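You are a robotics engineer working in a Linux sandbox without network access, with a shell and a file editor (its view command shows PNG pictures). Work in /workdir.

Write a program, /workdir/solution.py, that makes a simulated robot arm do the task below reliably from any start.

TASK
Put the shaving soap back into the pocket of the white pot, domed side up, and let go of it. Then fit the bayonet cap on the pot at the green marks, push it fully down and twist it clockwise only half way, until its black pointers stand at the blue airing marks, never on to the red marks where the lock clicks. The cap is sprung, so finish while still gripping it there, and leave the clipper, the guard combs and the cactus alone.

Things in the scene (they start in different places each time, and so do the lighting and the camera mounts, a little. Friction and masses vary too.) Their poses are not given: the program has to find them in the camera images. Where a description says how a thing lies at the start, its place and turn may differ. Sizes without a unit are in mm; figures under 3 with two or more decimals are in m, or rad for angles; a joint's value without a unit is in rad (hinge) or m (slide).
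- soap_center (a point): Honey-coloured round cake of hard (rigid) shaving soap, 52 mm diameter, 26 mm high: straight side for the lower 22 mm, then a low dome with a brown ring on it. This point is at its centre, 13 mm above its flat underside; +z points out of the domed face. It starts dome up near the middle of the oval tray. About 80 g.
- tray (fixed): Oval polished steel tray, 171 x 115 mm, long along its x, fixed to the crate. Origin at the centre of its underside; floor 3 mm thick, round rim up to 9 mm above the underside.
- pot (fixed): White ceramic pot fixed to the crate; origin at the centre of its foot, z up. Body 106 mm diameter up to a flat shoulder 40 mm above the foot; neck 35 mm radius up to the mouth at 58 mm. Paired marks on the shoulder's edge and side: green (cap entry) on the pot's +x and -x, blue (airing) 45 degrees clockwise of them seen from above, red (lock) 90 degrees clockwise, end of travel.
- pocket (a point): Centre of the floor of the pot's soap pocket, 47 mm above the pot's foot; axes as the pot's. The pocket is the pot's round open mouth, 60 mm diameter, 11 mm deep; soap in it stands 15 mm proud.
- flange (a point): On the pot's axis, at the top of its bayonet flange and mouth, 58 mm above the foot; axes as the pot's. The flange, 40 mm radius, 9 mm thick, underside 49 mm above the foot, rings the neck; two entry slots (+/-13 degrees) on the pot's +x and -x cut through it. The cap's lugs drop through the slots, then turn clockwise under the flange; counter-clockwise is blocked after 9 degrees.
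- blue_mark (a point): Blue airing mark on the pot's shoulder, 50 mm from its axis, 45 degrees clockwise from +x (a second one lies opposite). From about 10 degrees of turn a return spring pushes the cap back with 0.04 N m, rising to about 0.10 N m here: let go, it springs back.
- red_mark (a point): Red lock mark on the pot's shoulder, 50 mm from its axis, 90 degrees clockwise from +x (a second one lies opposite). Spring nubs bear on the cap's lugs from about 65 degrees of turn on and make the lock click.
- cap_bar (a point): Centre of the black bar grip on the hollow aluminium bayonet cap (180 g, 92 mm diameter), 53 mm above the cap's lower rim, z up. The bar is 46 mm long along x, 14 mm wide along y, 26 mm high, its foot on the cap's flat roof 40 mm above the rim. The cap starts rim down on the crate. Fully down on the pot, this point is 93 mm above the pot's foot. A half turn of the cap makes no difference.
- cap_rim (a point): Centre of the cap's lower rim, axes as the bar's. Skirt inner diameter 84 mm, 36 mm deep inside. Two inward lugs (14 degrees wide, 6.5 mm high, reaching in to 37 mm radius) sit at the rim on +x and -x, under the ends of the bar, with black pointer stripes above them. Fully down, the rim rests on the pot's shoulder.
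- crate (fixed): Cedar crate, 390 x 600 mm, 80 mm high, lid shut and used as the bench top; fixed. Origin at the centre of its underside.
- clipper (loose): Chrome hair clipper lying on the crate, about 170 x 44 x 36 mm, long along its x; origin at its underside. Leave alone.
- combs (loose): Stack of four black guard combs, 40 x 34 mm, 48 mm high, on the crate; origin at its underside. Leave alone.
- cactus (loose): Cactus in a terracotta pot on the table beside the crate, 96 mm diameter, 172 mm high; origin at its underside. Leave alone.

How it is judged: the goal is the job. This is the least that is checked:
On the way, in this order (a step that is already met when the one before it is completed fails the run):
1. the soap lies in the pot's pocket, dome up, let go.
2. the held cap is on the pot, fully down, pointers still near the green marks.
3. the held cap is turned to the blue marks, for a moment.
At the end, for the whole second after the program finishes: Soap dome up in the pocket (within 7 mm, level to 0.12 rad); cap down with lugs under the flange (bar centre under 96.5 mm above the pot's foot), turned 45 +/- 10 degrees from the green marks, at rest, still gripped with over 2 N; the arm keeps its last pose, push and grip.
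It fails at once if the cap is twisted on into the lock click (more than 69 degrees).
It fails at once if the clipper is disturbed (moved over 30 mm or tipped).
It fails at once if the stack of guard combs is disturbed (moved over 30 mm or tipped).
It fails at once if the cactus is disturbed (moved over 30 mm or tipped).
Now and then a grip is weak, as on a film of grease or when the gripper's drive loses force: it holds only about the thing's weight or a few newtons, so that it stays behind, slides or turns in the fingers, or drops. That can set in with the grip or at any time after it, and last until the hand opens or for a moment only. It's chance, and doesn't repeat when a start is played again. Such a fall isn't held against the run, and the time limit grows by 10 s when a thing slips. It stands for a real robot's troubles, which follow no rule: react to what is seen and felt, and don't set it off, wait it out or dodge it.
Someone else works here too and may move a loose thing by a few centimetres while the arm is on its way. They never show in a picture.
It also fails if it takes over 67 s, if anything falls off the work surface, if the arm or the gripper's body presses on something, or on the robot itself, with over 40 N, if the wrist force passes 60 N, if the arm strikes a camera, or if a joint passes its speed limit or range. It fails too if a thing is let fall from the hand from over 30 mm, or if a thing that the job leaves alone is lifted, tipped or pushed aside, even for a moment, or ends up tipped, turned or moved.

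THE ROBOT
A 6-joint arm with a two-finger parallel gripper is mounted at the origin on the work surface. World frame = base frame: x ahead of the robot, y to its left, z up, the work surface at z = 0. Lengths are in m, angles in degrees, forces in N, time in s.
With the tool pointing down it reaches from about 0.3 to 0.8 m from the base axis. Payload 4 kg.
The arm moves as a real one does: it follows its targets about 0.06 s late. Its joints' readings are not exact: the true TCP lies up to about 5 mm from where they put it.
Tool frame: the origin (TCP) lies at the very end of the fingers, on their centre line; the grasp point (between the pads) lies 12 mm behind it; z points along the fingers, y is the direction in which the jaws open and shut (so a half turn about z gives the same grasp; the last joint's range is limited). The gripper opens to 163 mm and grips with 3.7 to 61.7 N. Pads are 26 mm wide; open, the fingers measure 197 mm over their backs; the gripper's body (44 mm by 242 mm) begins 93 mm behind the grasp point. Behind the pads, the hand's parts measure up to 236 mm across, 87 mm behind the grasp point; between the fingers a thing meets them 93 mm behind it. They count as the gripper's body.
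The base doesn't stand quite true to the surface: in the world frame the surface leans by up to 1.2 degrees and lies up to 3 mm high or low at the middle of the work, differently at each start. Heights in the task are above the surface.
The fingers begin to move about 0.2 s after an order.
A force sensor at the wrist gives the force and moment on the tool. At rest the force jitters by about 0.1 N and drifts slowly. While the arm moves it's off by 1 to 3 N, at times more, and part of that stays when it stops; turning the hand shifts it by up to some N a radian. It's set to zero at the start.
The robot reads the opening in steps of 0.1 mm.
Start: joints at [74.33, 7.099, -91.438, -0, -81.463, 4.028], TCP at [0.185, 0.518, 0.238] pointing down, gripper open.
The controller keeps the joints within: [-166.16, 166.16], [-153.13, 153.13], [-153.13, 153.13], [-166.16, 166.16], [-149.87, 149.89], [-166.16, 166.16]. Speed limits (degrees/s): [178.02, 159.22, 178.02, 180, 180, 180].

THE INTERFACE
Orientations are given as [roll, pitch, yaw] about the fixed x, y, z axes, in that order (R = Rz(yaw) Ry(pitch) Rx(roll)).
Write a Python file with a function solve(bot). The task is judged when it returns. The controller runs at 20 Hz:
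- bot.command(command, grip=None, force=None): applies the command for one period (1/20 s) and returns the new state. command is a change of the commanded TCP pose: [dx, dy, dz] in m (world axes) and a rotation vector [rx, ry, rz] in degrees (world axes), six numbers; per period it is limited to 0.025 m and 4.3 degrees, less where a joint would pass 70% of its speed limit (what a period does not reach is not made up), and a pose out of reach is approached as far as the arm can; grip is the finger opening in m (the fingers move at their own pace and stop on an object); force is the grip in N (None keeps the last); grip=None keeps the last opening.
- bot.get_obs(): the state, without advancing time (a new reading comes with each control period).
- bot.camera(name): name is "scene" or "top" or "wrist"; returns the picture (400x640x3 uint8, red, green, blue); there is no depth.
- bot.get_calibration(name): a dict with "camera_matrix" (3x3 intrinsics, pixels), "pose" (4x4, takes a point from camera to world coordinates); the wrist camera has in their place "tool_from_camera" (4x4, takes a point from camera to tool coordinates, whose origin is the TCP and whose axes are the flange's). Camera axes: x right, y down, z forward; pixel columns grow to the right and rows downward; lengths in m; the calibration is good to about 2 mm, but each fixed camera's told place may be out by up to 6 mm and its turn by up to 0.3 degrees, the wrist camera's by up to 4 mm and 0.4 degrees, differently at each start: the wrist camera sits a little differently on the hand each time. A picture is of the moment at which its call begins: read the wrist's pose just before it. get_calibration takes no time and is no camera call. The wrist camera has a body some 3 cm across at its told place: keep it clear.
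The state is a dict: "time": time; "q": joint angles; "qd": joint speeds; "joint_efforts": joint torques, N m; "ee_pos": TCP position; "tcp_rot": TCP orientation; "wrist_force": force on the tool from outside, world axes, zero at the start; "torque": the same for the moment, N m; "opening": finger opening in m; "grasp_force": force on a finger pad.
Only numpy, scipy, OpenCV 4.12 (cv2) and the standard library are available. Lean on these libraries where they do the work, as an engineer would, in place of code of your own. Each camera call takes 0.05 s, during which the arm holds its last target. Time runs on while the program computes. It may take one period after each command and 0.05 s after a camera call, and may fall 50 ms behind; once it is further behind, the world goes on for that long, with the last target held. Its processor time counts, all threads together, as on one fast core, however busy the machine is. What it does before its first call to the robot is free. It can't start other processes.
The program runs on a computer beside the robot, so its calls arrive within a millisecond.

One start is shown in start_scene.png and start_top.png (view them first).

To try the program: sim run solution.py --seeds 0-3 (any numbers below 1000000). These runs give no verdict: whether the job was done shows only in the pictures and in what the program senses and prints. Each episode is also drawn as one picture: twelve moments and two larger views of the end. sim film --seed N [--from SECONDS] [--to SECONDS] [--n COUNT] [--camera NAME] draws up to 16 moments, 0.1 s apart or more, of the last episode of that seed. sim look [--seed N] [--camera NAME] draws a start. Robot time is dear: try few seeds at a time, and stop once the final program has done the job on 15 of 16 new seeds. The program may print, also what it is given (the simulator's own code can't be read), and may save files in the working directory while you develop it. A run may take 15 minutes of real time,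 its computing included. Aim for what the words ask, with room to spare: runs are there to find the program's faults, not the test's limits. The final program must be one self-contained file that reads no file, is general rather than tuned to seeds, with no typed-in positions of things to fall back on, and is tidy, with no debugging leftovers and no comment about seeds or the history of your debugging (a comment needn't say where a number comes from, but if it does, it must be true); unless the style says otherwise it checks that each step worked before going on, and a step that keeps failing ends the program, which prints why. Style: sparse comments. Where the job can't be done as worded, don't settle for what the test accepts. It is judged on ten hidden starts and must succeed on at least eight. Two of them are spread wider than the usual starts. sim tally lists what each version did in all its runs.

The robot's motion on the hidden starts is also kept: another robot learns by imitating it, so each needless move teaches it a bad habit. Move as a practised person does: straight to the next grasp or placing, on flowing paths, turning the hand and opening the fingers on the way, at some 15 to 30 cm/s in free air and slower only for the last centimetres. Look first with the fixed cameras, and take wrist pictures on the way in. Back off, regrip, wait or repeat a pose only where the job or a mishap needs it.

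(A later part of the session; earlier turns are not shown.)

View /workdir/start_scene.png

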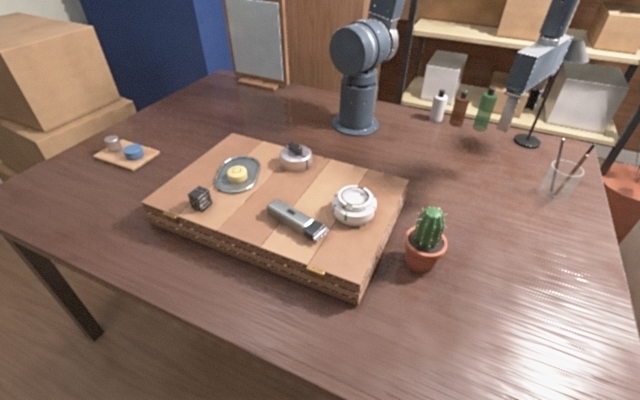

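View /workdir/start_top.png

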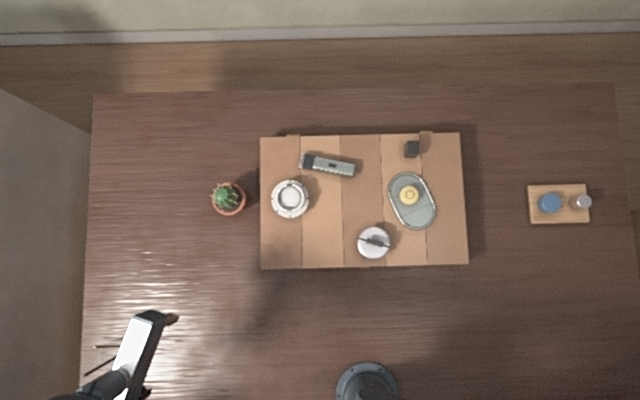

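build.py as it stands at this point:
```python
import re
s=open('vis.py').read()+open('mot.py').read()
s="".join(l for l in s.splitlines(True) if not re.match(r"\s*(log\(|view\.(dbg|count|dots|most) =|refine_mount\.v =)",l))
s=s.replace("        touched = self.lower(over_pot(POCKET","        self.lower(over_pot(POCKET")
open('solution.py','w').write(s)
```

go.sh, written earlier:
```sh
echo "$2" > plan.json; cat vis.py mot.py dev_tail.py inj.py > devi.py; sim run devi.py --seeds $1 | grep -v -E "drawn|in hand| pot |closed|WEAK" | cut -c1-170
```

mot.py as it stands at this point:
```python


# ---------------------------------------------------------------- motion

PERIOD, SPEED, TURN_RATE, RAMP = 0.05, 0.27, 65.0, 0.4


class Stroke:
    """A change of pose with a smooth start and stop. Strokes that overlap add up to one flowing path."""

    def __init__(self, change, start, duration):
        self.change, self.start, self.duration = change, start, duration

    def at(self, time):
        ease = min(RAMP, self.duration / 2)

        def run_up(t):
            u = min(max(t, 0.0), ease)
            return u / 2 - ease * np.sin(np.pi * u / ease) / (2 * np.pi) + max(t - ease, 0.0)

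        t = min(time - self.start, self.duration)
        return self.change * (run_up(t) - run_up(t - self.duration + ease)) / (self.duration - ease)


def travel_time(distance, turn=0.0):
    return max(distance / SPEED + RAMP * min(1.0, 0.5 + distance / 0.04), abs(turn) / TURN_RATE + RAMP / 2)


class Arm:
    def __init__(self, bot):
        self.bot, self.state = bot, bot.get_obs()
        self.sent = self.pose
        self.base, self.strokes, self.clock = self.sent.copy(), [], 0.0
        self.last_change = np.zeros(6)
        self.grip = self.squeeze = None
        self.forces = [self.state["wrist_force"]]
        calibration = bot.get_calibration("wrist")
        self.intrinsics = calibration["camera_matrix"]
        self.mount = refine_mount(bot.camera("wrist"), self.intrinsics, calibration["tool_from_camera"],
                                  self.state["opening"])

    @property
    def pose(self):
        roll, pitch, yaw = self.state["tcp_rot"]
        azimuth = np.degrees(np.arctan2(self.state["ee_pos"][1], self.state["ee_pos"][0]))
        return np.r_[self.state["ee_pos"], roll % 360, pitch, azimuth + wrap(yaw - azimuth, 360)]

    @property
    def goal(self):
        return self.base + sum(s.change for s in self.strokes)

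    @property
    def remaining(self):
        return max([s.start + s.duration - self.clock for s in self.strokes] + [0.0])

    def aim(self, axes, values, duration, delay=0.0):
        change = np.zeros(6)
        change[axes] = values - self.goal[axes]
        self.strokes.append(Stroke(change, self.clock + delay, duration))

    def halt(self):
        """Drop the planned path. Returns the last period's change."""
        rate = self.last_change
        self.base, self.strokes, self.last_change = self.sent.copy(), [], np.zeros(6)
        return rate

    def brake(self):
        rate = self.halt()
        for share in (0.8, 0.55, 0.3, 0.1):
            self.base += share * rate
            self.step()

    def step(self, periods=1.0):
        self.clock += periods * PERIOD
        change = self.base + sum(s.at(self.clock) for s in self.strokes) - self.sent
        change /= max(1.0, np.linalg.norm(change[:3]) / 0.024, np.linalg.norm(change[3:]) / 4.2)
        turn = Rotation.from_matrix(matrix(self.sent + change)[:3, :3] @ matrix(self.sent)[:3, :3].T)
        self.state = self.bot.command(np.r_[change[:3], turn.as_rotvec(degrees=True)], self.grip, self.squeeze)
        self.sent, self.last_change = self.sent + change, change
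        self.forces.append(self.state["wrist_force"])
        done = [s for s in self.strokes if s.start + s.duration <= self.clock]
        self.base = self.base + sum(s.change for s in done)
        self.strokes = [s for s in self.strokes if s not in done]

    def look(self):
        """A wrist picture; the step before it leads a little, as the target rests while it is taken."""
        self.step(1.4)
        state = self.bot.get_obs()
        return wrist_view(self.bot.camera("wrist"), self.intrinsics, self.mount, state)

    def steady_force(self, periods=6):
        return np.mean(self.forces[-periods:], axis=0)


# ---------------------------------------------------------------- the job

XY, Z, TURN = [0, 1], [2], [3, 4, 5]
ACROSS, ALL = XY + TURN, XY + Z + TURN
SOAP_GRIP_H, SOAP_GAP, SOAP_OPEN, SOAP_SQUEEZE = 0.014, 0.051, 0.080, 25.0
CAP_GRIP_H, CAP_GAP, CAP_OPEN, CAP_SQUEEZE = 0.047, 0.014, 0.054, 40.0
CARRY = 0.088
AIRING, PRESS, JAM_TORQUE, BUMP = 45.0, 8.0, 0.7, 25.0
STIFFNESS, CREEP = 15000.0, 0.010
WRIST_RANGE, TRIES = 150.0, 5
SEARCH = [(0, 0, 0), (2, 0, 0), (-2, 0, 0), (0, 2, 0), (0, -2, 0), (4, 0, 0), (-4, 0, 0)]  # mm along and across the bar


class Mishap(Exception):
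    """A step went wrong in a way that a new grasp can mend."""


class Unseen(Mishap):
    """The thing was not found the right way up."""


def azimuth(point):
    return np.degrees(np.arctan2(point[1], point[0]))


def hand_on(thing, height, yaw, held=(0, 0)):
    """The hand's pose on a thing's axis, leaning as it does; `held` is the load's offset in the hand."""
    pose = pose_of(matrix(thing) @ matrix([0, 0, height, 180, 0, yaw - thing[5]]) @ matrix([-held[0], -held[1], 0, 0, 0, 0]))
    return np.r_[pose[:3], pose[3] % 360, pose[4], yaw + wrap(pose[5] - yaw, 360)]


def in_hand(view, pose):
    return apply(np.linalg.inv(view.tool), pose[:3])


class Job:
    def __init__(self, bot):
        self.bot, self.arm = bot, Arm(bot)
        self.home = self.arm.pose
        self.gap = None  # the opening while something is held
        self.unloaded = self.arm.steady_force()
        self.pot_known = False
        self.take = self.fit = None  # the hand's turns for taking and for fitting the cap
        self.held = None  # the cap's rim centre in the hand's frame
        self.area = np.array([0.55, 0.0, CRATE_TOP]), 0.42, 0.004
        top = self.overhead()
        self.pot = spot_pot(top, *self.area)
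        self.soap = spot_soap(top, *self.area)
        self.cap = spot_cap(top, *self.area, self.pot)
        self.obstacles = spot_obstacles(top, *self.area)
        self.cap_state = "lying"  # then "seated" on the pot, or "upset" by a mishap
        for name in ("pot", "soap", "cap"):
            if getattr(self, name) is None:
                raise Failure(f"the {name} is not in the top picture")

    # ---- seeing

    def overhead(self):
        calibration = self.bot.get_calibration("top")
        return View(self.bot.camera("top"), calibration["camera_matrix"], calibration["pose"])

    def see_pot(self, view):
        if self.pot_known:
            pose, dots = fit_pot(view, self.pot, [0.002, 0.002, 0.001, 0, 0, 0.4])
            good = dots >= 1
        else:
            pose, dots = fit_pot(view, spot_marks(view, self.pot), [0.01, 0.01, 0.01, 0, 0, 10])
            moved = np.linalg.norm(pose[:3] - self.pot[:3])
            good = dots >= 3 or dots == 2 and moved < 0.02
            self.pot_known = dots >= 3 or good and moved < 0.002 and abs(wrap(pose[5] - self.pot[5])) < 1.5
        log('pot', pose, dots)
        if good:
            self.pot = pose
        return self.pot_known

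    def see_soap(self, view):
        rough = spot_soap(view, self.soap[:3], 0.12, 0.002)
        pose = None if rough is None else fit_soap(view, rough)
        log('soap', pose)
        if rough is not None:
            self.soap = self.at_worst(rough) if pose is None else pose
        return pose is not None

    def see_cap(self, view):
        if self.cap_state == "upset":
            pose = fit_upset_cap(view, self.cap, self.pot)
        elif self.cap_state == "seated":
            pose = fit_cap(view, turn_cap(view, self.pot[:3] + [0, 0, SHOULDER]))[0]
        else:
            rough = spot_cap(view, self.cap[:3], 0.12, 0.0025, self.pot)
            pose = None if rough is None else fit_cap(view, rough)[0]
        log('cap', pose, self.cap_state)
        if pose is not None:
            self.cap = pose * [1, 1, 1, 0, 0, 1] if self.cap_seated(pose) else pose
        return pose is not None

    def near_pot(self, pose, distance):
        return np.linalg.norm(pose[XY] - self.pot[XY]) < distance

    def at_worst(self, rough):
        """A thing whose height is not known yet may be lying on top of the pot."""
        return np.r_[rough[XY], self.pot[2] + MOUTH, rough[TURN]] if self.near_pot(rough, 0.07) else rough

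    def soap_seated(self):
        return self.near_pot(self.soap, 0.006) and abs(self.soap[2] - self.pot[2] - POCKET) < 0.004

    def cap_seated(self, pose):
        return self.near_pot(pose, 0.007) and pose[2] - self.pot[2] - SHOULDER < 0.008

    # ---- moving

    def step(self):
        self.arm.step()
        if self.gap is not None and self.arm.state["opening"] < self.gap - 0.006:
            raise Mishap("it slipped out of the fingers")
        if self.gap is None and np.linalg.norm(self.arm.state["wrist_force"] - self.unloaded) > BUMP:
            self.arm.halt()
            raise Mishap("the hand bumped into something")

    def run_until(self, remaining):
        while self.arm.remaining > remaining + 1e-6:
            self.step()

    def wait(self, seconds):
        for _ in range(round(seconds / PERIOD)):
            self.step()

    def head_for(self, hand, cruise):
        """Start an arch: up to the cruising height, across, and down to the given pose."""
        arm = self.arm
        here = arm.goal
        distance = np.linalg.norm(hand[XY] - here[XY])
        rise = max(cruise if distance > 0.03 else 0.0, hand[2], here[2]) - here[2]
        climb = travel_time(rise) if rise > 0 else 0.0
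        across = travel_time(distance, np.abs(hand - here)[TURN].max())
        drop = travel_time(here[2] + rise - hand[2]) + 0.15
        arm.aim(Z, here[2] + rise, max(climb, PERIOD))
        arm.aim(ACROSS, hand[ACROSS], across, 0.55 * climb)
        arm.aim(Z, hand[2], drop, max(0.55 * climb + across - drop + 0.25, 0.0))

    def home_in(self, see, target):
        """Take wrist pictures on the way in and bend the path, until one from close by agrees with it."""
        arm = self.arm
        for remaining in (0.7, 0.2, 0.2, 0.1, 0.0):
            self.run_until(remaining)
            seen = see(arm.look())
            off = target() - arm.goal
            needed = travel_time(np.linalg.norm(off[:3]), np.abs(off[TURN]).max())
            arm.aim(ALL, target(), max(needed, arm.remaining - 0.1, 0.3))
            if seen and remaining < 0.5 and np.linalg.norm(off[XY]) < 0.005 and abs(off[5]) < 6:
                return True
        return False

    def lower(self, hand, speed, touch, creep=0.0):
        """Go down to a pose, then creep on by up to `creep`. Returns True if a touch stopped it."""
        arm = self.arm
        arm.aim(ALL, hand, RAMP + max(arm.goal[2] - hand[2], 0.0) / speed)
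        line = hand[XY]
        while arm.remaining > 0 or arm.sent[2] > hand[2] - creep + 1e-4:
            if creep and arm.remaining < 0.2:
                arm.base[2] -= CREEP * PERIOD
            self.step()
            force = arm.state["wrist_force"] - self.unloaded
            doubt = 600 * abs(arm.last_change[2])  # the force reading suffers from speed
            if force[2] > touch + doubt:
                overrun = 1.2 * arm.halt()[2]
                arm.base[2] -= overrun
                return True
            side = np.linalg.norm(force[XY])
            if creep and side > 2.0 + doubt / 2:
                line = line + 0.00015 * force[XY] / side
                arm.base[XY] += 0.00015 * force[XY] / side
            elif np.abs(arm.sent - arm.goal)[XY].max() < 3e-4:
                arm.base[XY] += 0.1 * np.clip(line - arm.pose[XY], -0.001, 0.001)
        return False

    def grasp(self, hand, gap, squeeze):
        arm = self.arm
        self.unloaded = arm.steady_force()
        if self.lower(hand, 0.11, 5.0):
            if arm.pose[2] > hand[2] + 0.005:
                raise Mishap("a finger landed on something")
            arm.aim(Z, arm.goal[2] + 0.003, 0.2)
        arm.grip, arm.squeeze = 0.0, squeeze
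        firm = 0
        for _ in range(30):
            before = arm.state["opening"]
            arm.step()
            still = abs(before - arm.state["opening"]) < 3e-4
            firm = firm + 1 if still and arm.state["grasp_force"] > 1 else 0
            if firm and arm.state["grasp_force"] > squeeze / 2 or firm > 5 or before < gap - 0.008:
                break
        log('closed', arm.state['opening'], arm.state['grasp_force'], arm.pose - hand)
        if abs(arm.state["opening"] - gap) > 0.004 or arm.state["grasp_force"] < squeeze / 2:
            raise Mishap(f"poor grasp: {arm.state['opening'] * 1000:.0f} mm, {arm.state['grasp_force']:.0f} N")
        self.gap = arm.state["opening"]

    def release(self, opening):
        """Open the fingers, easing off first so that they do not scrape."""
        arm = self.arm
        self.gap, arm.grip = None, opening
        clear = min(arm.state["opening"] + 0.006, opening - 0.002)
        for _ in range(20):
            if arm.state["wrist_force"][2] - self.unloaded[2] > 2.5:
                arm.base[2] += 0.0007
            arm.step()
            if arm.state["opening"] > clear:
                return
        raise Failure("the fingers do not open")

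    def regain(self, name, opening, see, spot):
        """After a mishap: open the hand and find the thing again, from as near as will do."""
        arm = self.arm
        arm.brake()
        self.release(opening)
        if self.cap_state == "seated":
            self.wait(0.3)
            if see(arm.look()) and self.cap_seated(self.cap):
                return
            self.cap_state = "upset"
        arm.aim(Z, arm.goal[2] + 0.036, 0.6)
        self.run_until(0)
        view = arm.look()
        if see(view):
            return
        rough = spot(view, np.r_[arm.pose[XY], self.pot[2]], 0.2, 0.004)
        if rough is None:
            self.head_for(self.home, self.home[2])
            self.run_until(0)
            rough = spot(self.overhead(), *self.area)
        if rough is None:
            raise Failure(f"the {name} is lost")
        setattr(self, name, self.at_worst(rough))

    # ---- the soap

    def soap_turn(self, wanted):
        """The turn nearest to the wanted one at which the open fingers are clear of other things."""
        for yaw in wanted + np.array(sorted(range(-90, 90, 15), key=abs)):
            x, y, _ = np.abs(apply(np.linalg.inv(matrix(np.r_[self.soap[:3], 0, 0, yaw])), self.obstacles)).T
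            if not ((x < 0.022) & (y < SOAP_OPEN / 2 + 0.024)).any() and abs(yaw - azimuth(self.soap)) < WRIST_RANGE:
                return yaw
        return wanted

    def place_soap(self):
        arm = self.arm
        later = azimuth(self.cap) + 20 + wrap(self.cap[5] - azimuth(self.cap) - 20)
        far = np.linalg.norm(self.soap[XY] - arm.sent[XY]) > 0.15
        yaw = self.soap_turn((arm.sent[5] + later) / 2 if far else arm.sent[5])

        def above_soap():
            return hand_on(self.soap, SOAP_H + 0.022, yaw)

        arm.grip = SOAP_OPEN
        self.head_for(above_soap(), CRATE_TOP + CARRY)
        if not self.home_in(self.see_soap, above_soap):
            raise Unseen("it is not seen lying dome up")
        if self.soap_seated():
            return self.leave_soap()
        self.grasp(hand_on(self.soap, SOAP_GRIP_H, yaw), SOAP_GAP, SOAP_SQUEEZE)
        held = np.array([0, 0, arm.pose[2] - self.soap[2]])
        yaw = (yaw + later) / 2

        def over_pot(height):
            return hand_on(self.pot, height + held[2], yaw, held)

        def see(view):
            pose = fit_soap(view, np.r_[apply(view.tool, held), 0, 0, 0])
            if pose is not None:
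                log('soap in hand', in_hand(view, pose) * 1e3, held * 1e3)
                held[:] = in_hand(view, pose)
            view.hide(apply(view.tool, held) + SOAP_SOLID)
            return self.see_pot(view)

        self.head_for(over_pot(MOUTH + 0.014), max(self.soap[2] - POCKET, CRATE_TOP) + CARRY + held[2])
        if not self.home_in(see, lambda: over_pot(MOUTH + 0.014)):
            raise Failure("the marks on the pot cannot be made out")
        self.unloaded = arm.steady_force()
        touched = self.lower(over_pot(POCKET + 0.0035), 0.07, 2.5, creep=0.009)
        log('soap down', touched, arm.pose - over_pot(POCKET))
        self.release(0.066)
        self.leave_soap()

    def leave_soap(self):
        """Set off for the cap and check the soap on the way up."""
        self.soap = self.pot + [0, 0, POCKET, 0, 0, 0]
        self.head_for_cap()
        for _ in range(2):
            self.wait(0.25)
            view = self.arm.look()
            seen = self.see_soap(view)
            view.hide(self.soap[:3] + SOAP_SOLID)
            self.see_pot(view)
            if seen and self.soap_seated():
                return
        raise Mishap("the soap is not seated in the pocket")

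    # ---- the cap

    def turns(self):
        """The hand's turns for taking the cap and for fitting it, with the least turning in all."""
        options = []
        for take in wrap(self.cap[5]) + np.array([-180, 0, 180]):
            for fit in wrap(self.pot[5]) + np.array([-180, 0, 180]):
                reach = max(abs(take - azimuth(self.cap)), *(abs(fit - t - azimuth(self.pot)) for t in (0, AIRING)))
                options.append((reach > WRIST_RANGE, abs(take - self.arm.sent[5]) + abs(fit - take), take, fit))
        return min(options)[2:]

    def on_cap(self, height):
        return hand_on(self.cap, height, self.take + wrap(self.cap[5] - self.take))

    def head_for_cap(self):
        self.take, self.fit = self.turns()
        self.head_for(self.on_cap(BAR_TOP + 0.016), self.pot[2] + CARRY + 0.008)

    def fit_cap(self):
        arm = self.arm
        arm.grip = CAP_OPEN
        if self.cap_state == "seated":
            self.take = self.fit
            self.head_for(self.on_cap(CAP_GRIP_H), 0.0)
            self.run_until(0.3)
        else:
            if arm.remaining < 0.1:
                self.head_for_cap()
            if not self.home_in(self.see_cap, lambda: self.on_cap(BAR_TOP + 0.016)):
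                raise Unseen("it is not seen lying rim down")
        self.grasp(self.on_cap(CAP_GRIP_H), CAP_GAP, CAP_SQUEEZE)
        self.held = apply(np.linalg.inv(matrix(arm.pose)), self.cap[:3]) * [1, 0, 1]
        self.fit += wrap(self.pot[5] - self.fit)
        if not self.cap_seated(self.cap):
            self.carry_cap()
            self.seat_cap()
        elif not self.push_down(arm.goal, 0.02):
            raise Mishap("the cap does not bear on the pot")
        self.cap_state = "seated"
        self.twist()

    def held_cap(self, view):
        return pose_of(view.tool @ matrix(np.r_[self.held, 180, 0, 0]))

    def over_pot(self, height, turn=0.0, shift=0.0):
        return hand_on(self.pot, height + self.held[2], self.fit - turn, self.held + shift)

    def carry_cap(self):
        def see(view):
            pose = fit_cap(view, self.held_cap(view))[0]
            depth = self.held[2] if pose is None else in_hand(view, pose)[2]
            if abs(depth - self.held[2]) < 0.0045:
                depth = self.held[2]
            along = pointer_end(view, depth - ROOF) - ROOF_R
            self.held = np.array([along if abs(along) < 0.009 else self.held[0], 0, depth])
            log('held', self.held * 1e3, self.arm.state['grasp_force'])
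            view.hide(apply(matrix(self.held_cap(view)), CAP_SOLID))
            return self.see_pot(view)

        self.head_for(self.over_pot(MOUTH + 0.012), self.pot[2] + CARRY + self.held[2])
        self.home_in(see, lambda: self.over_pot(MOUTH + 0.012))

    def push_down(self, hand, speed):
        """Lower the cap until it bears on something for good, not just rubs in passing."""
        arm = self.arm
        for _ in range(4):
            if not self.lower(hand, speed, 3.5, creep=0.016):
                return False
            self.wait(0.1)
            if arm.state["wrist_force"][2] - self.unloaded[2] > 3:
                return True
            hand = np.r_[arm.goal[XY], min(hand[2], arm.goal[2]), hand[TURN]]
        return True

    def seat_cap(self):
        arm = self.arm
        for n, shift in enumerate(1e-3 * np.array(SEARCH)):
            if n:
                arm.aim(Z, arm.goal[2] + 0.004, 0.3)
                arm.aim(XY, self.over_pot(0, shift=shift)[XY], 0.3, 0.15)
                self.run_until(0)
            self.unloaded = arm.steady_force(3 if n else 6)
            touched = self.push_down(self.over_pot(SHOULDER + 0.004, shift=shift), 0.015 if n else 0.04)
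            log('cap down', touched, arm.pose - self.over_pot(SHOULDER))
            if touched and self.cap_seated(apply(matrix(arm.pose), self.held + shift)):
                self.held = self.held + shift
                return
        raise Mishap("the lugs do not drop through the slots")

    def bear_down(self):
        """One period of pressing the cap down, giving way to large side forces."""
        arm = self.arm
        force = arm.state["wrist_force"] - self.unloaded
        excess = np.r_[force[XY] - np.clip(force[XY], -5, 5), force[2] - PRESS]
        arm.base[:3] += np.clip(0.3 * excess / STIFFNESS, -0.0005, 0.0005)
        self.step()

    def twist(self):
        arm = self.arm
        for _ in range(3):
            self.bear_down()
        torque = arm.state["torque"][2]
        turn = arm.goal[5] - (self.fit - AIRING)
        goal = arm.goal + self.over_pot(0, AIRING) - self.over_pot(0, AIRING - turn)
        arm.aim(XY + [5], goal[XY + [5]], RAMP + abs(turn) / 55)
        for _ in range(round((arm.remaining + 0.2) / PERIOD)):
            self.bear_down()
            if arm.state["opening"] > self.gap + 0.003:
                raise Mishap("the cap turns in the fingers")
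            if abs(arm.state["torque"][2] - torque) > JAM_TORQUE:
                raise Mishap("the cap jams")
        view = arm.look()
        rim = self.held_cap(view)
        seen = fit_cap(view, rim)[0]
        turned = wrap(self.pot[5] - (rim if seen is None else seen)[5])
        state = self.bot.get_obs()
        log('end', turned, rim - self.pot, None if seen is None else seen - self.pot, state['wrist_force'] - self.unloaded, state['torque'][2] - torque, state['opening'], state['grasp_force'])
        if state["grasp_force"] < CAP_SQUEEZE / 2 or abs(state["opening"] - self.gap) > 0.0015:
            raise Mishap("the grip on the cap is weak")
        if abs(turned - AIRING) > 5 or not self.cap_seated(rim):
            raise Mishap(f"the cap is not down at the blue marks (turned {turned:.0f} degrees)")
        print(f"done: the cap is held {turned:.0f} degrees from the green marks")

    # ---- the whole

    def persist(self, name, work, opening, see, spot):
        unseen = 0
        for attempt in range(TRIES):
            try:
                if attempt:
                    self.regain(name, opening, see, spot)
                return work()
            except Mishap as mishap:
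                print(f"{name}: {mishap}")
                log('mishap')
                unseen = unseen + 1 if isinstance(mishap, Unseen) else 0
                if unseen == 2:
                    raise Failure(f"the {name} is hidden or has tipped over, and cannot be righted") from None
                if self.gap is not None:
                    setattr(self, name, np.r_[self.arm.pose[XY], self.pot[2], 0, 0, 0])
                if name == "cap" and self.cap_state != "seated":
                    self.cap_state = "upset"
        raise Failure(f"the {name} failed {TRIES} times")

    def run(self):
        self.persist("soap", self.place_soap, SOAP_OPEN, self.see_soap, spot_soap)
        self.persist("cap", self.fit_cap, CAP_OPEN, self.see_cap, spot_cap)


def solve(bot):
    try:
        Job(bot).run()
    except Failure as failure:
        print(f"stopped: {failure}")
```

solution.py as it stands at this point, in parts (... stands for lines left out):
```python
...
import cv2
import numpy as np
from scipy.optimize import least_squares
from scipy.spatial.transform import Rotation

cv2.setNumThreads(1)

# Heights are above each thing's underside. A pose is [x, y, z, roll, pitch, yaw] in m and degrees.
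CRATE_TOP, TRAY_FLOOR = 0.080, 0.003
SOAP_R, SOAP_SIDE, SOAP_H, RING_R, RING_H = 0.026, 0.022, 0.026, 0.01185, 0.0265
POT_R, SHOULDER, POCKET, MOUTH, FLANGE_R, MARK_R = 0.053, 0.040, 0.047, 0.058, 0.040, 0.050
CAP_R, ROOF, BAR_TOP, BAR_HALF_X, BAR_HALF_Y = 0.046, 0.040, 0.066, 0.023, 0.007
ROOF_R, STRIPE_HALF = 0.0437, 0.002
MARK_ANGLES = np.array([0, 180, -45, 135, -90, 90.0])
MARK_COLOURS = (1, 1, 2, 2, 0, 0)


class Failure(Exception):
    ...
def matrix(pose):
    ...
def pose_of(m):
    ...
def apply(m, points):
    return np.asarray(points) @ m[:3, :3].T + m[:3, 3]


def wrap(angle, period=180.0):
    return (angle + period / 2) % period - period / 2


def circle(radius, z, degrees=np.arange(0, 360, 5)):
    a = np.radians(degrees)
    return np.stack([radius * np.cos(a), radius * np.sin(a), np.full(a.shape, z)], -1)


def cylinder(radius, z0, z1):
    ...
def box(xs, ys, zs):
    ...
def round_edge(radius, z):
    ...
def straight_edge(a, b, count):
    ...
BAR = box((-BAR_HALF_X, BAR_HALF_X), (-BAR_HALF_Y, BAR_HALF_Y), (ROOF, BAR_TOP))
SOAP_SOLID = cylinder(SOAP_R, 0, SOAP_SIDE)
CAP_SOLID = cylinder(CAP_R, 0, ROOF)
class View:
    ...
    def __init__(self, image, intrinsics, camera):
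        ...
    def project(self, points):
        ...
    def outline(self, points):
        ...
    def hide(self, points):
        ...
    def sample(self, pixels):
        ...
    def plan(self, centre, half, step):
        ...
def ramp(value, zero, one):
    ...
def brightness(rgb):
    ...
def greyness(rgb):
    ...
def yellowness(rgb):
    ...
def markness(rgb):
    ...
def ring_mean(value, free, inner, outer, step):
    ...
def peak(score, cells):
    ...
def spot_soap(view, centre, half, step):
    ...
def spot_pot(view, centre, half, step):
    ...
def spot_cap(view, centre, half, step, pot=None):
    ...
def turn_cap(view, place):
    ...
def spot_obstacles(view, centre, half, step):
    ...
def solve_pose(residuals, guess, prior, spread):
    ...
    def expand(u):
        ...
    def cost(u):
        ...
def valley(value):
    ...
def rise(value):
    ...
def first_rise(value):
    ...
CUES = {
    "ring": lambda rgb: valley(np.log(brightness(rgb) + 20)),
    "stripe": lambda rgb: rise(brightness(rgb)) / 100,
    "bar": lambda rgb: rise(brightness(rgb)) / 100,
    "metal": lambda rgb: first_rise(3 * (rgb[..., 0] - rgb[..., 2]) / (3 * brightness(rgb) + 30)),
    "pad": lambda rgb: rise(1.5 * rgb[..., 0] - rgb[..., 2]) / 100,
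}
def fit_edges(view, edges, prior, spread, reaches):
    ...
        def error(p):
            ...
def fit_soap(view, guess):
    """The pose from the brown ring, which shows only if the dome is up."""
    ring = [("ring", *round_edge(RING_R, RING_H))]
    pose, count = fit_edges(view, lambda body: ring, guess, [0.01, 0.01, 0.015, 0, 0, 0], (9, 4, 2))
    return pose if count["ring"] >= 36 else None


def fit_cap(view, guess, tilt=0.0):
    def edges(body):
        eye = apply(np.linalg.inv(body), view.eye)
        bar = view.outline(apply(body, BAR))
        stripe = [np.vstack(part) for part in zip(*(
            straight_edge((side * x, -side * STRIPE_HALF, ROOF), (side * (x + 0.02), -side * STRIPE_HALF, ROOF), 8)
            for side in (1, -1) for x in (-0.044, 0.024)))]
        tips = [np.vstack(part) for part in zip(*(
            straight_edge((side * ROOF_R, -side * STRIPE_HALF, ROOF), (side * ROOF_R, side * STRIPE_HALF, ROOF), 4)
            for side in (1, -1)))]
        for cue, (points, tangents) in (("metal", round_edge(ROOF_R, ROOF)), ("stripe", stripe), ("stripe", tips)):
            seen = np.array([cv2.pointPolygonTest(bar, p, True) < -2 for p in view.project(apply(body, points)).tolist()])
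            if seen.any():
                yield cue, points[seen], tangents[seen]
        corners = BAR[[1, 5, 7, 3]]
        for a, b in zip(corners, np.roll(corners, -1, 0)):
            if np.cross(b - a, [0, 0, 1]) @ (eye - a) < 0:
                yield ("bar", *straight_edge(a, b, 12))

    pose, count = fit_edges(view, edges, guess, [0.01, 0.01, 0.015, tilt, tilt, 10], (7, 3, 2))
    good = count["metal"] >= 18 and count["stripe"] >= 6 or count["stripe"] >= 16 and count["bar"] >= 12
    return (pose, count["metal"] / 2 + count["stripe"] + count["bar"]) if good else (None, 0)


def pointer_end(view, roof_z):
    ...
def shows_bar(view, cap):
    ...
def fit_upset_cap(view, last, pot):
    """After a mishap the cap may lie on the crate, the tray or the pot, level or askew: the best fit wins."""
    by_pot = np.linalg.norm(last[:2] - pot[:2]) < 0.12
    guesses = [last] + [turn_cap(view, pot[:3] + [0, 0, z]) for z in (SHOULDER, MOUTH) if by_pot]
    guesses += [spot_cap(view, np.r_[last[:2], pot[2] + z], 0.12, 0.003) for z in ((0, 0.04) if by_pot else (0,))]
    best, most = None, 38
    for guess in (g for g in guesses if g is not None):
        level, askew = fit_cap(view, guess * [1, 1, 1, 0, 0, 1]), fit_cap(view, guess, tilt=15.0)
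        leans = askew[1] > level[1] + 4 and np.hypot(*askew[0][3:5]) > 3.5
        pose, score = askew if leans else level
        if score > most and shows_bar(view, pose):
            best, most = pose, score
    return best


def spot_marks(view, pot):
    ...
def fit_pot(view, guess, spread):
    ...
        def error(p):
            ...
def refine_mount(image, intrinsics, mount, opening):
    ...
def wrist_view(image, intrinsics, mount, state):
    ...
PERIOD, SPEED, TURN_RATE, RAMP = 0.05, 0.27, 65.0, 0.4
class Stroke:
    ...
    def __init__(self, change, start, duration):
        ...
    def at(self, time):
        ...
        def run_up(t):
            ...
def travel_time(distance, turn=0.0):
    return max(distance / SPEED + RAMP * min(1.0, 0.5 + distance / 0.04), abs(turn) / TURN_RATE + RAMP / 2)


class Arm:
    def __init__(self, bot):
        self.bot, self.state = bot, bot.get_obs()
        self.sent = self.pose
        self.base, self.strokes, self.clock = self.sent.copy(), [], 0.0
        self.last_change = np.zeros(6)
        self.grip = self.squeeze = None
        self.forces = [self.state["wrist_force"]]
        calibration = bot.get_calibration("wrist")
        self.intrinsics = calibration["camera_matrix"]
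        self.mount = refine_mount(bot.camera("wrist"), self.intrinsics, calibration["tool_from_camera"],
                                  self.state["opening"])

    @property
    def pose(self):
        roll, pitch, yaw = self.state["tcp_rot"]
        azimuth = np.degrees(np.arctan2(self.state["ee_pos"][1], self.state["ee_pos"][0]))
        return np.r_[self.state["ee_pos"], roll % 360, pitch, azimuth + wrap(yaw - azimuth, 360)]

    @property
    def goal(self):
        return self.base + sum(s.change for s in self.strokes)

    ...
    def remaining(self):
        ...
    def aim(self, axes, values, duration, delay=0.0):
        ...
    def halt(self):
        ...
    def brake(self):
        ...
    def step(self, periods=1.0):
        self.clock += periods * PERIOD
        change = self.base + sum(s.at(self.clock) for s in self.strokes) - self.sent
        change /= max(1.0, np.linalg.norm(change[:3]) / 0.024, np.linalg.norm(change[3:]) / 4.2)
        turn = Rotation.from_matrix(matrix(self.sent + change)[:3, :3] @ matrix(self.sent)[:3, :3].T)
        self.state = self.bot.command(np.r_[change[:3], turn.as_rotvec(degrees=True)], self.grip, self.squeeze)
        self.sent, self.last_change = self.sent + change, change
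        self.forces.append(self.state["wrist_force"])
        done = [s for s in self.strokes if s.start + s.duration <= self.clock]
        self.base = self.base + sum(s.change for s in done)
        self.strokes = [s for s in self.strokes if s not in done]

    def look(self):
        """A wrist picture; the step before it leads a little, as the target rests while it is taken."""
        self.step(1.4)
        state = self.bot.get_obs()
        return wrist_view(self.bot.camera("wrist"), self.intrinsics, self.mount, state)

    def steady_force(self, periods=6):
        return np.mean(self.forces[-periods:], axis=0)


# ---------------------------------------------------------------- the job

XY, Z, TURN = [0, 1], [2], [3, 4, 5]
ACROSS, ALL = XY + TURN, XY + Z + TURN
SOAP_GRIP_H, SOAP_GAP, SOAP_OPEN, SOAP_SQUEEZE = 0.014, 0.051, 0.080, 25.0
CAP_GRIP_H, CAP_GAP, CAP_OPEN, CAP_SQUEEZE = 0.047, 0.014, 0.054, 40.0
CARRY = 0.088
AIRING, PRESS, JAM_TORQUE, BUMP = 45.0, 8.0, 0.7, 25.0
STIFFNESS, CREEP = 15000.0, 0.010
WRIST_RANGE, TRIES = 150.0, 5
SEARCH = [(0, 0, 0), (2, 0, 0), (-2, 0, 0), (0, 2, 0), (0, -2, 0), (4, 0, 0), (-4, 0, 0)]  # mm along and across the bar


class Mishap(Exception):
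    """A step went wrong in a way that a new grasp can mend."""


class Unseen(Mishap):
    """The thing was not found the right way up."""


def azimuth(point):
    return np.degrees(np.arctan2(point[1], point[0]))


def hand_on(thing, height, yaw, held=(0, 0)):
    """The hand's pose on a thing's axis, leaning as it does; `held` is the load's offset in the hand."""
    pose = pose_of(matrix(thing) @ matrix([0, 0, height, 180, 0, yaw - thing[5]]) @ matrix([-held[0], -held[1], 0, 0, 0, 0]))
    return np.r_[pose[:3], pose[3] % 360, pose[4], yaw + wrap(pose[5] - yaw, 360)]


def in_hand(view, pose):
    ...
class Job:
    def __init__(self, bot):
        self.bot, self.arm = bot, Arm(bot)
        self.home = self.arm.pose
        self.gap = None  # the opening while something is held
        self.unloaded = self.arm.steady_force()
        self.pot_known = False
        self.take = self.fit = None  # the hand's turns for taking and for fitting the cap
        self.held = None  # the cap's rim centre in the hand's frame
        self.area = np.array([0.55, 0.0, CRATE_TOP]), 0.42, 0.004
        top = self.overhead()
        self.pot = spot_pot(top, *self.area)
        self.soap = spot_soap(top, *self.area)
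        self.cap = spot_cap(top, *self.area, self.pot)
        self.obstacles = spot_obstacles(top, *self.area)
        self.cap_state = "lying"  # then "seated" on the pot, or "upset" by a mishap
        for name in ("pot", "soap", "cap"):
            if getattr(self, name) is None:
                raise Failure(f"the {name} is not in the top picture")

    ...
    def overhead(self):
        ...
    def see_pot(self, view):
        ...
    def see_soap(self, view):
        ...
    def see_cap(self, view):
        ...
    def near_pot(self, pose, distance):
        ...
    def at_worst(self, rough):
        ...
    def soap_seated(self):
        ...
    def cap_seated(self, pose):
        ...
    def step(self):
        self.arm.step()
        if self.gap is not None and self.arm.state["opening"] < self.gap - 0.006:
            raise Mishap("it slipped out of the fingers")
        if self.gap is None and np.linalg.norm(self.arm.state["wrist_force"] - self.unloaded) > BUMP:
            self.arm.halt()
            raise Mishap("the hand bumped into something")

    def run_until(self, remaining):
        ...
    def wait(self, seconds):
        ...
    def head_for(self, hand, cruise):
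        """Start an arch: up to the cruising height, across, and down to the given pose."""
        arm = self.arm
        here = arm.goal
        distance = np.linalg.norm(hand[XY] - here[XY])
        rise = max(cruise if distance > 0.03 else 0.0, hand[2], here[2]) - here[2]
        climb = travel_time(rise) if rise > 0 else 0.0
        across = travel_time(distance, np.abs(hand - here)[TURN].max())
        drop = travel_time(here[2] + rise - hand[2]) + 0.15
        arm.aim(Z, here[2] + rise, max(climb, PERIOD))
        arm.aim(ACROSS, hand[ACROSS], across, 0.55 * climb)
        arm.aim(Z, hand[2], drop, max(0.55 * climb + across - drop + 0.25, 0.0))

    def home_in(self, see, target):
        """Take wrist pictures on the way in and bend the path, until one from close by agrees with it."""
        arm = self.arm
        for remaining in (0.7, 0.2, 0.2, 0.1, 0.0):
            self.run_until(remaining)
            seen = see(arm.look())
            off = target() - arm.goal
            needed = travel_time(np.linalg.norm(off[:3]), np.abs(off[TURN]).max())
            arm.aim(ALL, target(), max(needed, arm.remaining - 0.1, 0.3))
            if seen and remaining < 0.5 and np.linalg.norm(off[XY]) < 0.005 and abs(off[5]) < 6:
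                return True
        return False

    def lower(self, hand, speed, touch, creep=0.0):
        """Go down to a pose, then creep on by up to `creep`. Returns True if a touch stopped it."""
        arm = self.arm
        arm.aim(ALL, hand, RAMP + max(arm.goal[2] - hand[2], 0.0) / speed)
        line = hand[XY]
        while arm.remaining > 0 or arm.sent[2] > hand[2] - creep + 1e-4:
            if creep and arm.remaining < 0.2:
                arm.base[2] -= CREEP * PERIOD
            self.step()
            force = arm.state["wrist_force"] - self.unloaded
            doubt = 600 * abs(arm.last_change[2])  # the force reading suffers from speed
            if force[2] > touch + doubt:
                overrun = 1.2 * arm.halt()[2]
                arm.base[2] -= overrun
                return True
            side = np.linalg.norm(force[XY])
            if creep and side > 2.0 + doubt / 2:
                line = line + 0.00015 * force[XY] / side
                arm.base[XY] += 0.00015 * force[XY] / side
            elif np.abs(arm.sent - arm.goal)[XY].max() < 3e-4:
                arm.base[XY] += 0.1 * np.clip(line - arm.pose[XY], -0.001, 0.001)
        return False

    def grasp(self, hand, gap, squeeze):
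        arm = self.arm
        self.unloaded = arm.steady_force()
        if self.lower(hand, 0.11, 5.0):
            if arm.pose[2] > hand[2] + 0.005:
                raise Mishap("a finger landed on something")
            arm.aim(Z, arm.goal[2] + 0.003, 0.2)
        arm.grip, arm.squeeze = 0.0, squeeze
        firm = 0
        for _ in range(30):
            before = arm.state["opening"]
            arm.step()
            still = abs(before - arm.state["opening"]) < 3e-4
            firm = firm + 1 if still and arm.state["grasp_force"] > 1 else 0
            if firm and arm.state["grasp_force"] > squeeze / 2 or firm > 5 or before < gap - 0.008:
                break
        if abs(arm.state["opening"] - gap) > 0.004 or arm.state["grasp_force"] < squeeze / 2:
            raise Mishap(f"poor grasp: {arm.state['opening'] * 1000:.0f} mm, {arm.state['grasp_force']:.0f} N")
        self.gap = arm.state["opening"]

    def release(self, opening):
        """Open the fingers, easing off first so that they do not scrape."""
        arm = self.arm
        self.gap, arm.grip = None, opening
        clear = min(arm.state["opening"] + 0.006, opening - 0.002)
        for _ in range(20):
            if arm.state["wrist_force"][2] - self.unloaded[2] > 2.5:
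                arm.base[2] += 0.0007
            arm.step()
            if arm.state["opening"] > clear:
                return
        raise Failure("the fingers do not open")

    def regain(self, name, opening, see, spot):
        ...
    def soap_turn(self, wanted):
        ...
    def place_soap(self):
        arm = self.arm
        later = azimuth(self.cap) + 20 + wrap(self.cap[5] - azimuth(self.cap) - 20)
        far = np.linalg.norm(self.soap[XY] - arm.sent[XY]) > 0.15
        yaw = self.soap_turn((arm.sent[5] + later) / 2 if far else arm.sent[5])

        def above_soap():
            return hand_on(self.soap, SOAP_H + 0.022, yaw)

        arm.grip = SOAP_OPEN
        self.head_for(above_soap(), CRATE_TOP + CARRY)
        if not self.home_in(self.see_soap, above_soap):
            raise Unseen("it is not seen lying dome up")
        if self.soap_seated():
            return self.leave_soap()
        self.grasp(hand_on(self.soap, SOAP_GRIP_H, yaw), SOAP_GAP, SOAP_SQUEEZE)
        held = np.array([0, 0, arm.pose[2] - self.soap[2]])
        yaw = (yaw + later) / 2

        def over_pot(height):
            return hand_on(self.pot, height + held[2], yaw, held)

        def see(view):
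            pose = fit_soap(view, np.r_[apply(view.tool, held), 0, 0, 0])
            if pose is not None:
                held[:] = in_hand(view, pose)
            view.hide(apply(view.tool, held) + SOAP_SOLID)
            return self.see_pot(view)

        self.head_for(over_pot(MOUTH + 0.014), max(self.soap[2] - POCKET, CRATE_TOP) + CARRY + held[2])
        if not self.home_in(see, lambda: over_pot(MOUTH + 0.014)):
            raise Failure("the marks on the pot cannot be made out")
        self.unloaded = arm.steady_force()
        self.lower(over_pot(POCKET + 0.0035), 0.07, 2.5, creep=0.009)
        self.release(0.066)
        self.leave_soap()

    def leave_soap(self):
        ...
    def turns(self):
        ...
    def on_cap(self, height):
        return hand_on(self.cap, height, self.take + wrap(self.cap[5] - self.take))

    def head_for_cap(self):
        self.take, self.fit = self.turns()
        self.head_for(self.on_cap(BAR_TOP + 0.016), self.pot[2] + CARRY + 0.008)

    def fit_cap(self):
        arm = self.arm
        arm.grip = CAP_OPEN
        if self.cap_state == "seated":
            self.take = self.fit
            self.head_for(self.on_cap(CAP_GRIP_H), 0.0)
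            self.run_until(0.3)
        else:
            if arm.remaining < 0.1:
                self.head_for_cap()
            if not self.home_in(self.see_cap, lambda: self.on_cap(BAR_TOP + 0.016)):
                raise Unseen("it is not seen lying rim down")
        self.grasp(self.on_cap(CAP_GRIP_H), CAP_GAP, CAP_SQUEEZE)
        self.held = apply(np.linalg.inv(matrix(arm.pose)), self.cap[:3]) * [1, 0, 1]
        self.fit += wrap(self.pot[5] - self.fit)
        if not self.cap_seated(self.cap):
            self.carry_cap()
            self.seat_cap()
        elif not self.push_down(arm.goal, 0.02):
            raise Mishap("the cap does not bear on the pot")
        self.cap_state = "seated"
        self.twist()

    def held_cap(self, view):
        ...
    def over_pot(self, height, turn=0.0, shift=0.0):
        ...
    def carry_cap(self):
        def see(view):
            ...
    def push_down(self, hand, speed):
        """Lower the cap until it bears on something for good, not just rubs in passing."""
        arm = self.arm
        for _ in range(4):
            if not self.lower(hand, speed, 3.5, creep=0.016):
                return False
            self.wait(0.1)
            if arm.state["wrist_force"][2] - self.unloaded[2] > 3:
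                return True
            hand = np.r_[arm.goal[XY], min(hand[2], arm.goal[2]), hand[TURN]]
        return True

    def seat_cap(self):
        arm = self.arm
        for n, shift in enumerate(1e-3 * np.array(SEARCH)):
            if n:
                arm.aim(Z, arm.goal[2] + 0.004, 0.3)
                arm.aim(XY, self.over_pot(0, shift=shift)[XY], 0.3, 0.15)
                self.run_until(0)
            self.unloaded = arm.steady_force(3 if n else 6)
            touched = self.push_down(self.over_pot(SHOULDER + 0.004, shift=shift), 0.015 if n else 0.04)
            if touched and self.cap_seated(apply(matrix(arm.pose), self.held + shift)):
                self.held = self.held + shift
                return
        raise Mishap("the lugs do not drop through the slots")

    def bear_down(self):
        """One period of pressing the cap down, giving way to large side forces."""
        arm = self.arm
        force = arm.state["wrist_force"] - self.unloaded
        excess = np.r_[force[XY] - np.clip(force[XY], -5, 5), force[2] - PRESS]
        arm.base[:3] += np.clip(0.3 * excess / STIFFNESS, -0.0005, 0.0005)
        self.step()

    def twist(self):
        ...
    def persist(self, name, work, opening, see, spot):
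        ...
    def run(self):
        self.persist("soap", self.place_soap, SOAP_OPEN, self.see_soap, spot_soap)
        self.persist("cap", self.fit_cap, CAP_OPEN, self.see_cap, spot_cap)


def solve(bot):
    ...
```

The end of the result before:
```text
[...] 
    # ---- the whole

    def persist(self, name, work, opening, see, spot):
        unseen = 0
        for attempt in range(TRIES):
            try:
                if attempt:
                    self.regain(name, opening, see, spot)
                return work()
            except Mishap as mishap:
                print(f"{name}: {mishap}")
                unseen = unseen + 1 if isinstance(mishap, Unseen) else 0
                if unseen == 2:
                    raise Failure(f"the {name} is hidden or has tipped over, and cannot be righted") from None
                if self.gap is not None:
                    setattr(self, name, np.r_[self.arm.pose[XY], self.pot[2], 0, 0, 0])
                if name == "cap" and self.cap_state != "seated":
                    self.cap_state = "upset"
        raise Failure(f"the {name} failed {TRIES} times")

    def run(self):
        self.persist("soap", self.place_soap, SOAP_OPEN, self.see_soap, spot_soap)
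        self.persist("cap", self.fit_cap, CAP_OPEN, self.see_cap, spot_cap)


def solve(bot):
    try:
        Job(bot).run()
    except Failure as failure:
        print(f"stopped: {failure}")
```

```bash
cd /workdir; python3 - <<'E'
m=open('mot.py').read()
def R(a,b):
    global m
    assert a in m,a
    m=m.replace(a,b)
R('self.forces = [self.state["wrist_force"]]','self.wrenches = [self.wrench]')
R('self.forces.append(self.state["wrist_force"])','self.wrenches.append(self.wrench)')
R('''    def steady_force(self, periods=6):
        return np.mean(self.forces[-periods:], axis=0)
''','''    def tare(self, periods=10):
        self.unloaded = np.median(self.wrenches[-periods:], axis=0)
''')
R('''    @property
    def goal(self):''','''    @property
    def wrench(self):
        return np.r_[self.state["wrist_force"], self.state["torque"]]

    @property
    def load(self):
        """Force and moment from outside since the last tare."""
        return self.wrench - self.unloaded

    @property
    def goal(self):''')
R("        self.wrenches = [self.wrench]\n","        self.wrenches, self.unloaded = [self.wrench], self.wrench\n")
R("        self.unloaded = self.arm.steady_force()\n","")
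R("self.unloaded = arm.steady_force(3 if n else 6)","arm.tare(3 if n else 10)")
R("self.unloaded = arm.steady_force()","arm.tare()")
R('''        if self.gap is None and np.linalg.norm(self.arm.state["wrist_force"] - self.unloaded) > BUMP:''','''        if self.gap is None and self.arm.last_change[2] <= 0 and np.linalg.norm(self.arm.load[:3]) > BUMP:''')
R('arm.state["wrist_force"][2] - self.unloaded[2]','arm.load[2]')
R('''        force = arm.state["wrist_force"] - self.unloaded
        excess''','''        force = arm.load
        excess''')
R("state['wrist_force'] - self.unloaded","arm.load[:3]")
a=m.index("        while arm.remaining > 0 or arm.sent");b=m.index("            elif np.abs(arm.sent - arm.goal)")
m=m[:a]+'''        while arm.sent[2] > hand[2] - creep if creep else arm.remaining > 0.1:
            if creep and arm.remaining < 0.2:
                arm.base[2] -= CREEP * PERIOD
            self.step()
            doubt = 600 * abs(arm.last_change[2])  # the force reading suffers from speed
            if arm.load[2] > touch + doubt:
                overrun = 1.2 * arm.halt()[2]
                arm.base[2] -= overrun
                return True
            side = np.array([-arm.load[4], arm.load[3]]) / SENSOR_LEVER
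            if creep and np.linalg.norm(side) > 1.5:
                give = 0.00015 * side / np.linalg.norm(side)
                line = line + give
                arm.base[XY] += give
                log('give', side)
'''+m[b:]
R("STIFFNESS, CREEP = 15000.0, 0.010","STIFFNESS, CREEP, SENSOR_LEVER = 15000.0, 0.010, 0.24")
R("(0.7, 0.2, 0.2, 0.1, 0.0)","(0.75, 0.4, 0.25, 0.1, 0.0)")
R("0.55 * climb","0.5 * climb")
R("SEARCH = [(0, 0, 0), (2, 0, 0), (-2, 0, 0), (0, 2, 0), (0, -2, 0), (4, 0, 0), (-4, 0, 0)]  # mm along and across the bar","# Offsets in mm, along and across the bar, tried in turn while the cap stands on the flange.\nSEARCH = [(0, 0, 0), (3, 0, 0), (-3, 0, 0), (0, 2.5, 0), (0, -2.5, 0), (6, 0, 0), (-6, 0, 0)]")
R("""    pose = pose_of(matrix(thing) @ matrix([0, 0, height, 180, 0, yaw - thing[5]]) @ matrix([-held[0], -held[1], 0, 0, 0, 0]))
""","""    hand = matrix(thing) @ matrix([0, 0, height, 180, 0, yaw - thing[5]])
    pose = pose_of(hand @ matrix([-held[0], -held[1], 0, 0, 0, 0]))
""")
R("""        later = azimuth(self.cap) + 20 +""","""        # The soap is round, so the hand turns by stages towards the turn it needs later for the cap.
        later = azimuth(self.cap) + 20 +""")
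R("""        azimuth = np.degrees(np.arctan2(self.state["ee_pos"][1], self.state["ee_pos"][0]))
        return np.r_[self.state["ee_pos"], roll % 360, pitch, azimuth + wrap(yaw - azimuth, 360)]""","""        bearing = azimuth(self.state["ee_pos"])
        return np.r_[self.state["ee_pos"], roll % 360, pitch, bearing + wrap(yaw - bearing, 360)]""")
az='''def azimuth(point):
    return np.degrees(np.arctan2(point[1], point[0]))


'''
R(az,"")
R('''        self.persist("cap", self.fit_cap, CAP_OPEN, self.see_cap, spot_cap)''','''        self.persist("cap", self.close_pot, CAP_OPEN, self.see_cap, spot_cap)''')
R("    def fit_cap(self):","    def close_pot(self):")
open('mot.py','w').write(m)
s=open('vis.py').read()
s=s.replace("def circle(",az+"def circle(",1)
s=s.replace("    guesses += [spot_cap(view, np.r_[last[:2], pot[2] + z], 0.12, 0.003) for z in ((0, 0.04) if by_pot else (0,))]","    guesses += [spot_cap(view, np.r_[last[:2], pot[2] + z], 0.12, 0.003) for z in (0, SHOULDER)[:1 + by_pot]]")
s=s.replace("""            seen = np.array([cv2.pointPolygonTest(bar, p, True) < -2 for p in view.project(apply(body, points)).tolist()])
""","""            pixels = view.project(apply(body, points)).tolist()
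            seen = np.array([cv2.pointPolygonTest(bar, p, True) < -2 for p in pixels])
""")
s=s.replace("def fit_cap(view, guess, tilt=0.0):\n",'def fit_cap(view, guess, tilt=0.0):\n    """The pose from the roof\'s outline, the pointers and the bar, and a score; (None, 0) if they do not fit."""\n')
s=s.replace("POT_R, SHOULDER, POCKET, MOUTH, FLANGE_R, MARK_R = 0.053, ","SHOULDER, POCKET, MOUTH, FLANGE_R, MARK_R = ").replace("CRATE_TOP, TRAY_FLOOR = 0.080, 0.003","CRATE_TOP = 0.080")
open('vis.py','w').write(s)
E
python3 build.py; python3 -m pyflakes solution.py 2>&1 | head; awk 'length>120{print FILENAME": "FNR}' solution.py; grep -c -E "POT_R|TRAY_FLOOR|log\(" solution.py;grep -n "log(" solution.py
bash go.sh 33 '[["off",-5.5,0]]';  bash go.sh 34-35 '[]'; bash go.sh 36 '[["soap","t",0.2],["cap","twist",30]]'
```

```text
1
232:    "ring": lambda rgb: valley(np.log(brightness(rgb) + 20)),
seed 33: ran (18.75 s)
  peaks (forces smoothed over 0.04 s; joint_speed as a share of its limit): {'wrist_N': 15.21, 'joint_speed': 0.6}; upsets: ['cap was moved 18 mm at 2.8 s']
  printed:
    key 39072
    2.35 soap [565.92  54.99  78.41   0.     0.     0.  ]
    2.75 soap [565.2   55.85  79.1    0.     0.     0.  ]
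    6.40 soap down True [ 0.18 -0.34 -1.91  0.   -0.1  -0.01]
    7.05 soap [552.9  198.65 124.97   0.     0.     0.  ]
    8.35 cap None lying
    8.75 cap [ 556.95 -156.73   80.1     0.      0.     68.85] lying
    9.10 cap [ 557.83 -156.14   80.28    0.      0.     68.92] lying
    11.95 held [-1.5   0.   46.59] 39.91353750228882
    12.35 held [-1.5   0.   46.59] 39.91844594478607
    13.35 cap down True [ 1.43  0.04 17.04  0.1  -0.3   0.01]
    15.80 cap down True [-2.61  0.59 -0.53  0.02 -0.11  0.03]
    17.45 end 45.31946015562687 [   1.22    0.03   39.92    0.06   -0.07 -224.87] [   2.39   -1.92   38.62    0.06   -0.07 -225.32] [-1.33 -1.15 10.11] 0.2553785528723784
    done: the cap is held 45 degrees from the green marks
1 run
seed 34: ran (16.1 s)
  peaks (forces smoothed over 0.04 s; joint_speed as a share of its limit): {'wrist_N': 10.99, 'joint_speed': 0.42}
  printed:
    key 75168
    3.10 soap [ 498.07 -215.48   77.1     0.      0.      0.  ]
    3.50 soap [ 497.42 -216.37   76.94    0.      0.      0.  ]
    7.70 soap down True [-0.05  0.21 -1.06  0.   -0.07 -0.03]
    8.35 soap [476.64 122.35 122.63   0.     0.     0.  ]
    9.00 cap [632.93 232.67  76.64   0.     0.    81.34] lying
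    9.40 cap [633.79 235.27  81.73   0.     0.    81.1 ] lying
    11.80 held [-1.5   0.   51.07] 39.99651789665222
    12.20 held [-1.5   0.   51.07] 40.000680685043335
    13.15 cap down True [ 0.23 -0.38  6.34 -0.02 -0.07 -0.  ]
    14.80 end 45.77374386614943 [ -0.11  -0.55  46.47  -0.09  -0.02 -44.92] [ -0.02   0.46  41.67  -0.09  -0.02 -45.77] [0.72 0.65 8.8 ] 0.21305547878689932 0.01364000000
    done: the cap is held 46 degrees from the green marks
seed 35: ran (16.75 s)
  peaks (forces smoothed over 0.04 s; joint_speed as a share of its limit): {'wrist_N': 10.38, 'joint_speed': 0.3}; upsets: ['cap was moved 22 mm at 1.9 s']
  printed:
    key 98208
    3.20 soap [ 576.13 -217.59   77.04    0.      0.      0.  ]
    3.60 soap [ 576.   -218.38   77.41    0.      0.      0.  ]
    8.20 soap down True [ 0.24 -0.5  -1.43  0.01 -0.11  0.  ]
    8.85 soap [552.27 199.47 125.93   0.     0.     0.  ]
    9.50 cap [613.85  14.76  79.26   0.     0.    18.84] lying
    9.85 cap [614.82  13.01  80.18   0.     0.    20.77] lying
    12.10 held [-1.1   0.   46.91] 39.93438720703125
    12.50 held [-1.1   0.   46.91] 39.93507742881775
    13.80 cap down True [ 0.51 -0.51  2.   -0.02 -0.12 -0.  ]
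    15.45 end 46.40583184614468 [  0.74  -0.41  42.07  -0.03  -0.16 -44.94] [  1.28   0.87  41.7   -0.03  -0.16 -46.41] [-1.66 -3.22 11.49] 0.15142427530572694 0.013764 3
    done: the cap is held 46 degrees from the green marks
2 run
seed 36: ran (22.05 s)
  peaks (forces smoothed over 0.04 s; joint_speed as a share of its limit): {'wrist_N': 18.68, 'joint_speed': 0.46}
  printed:
    key 95136
    1.80 soap [493.74 196.75  83.2    0.     0.     0.  ]
    2.20 soap [493.78 195.79  83.25   0.     0.     0.  ]
    3.50 INJECT soap t 0.2 294
    soap: it slipped out of the fingers
    4.05 mishap
    5.25 soap [514.64 198.6   84.53   0.     0.     0.  ]
    5.55 soap [514.71 198.57  84.85   0.     0.     0.  ]
    5.95 soap [515.03 198.26  83.38   0.     0.     0.  ]
    9.90 soap down True [ 0.28  0.25  0.41 -0.03 -0.07  0.  ]
    10.55 soap [573.32 -80.2  127.19   0.     0.     0.  ]
    11.10 cap [602.84  83.47  85.64   0.     0.    33.95] lying
    11.50 cap [603.58  85.27  83.09   0.     0.    33.97] lying
    13.65 held [-1.1   0.   46.44] 39.97049868106842
    14.05 held [-1.1   0.   46.44] 39.97381567955017
    15.15 cap down True [-0.   -0.53  4.17 -0.04 -0.04  0.01]
    16.05 INJECT cap twist 30 1
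    cap: the cap turns in the fingers
    16.35 mishap
    17.25 cap [574.69 -82.84 121.24   0.     0.   168.37] seated
    20.75 end 45.980701974634314 [   1.3    -2.06   41.52    0.07   -0.05 -224.9 ] [   2.04   -1.77   42.      0.07   -0.05 -225.98] [ 0.36  2.85 14.93] 0.242843343752657
    done: the cap is held 46 degrees from the green marks
1 run
```

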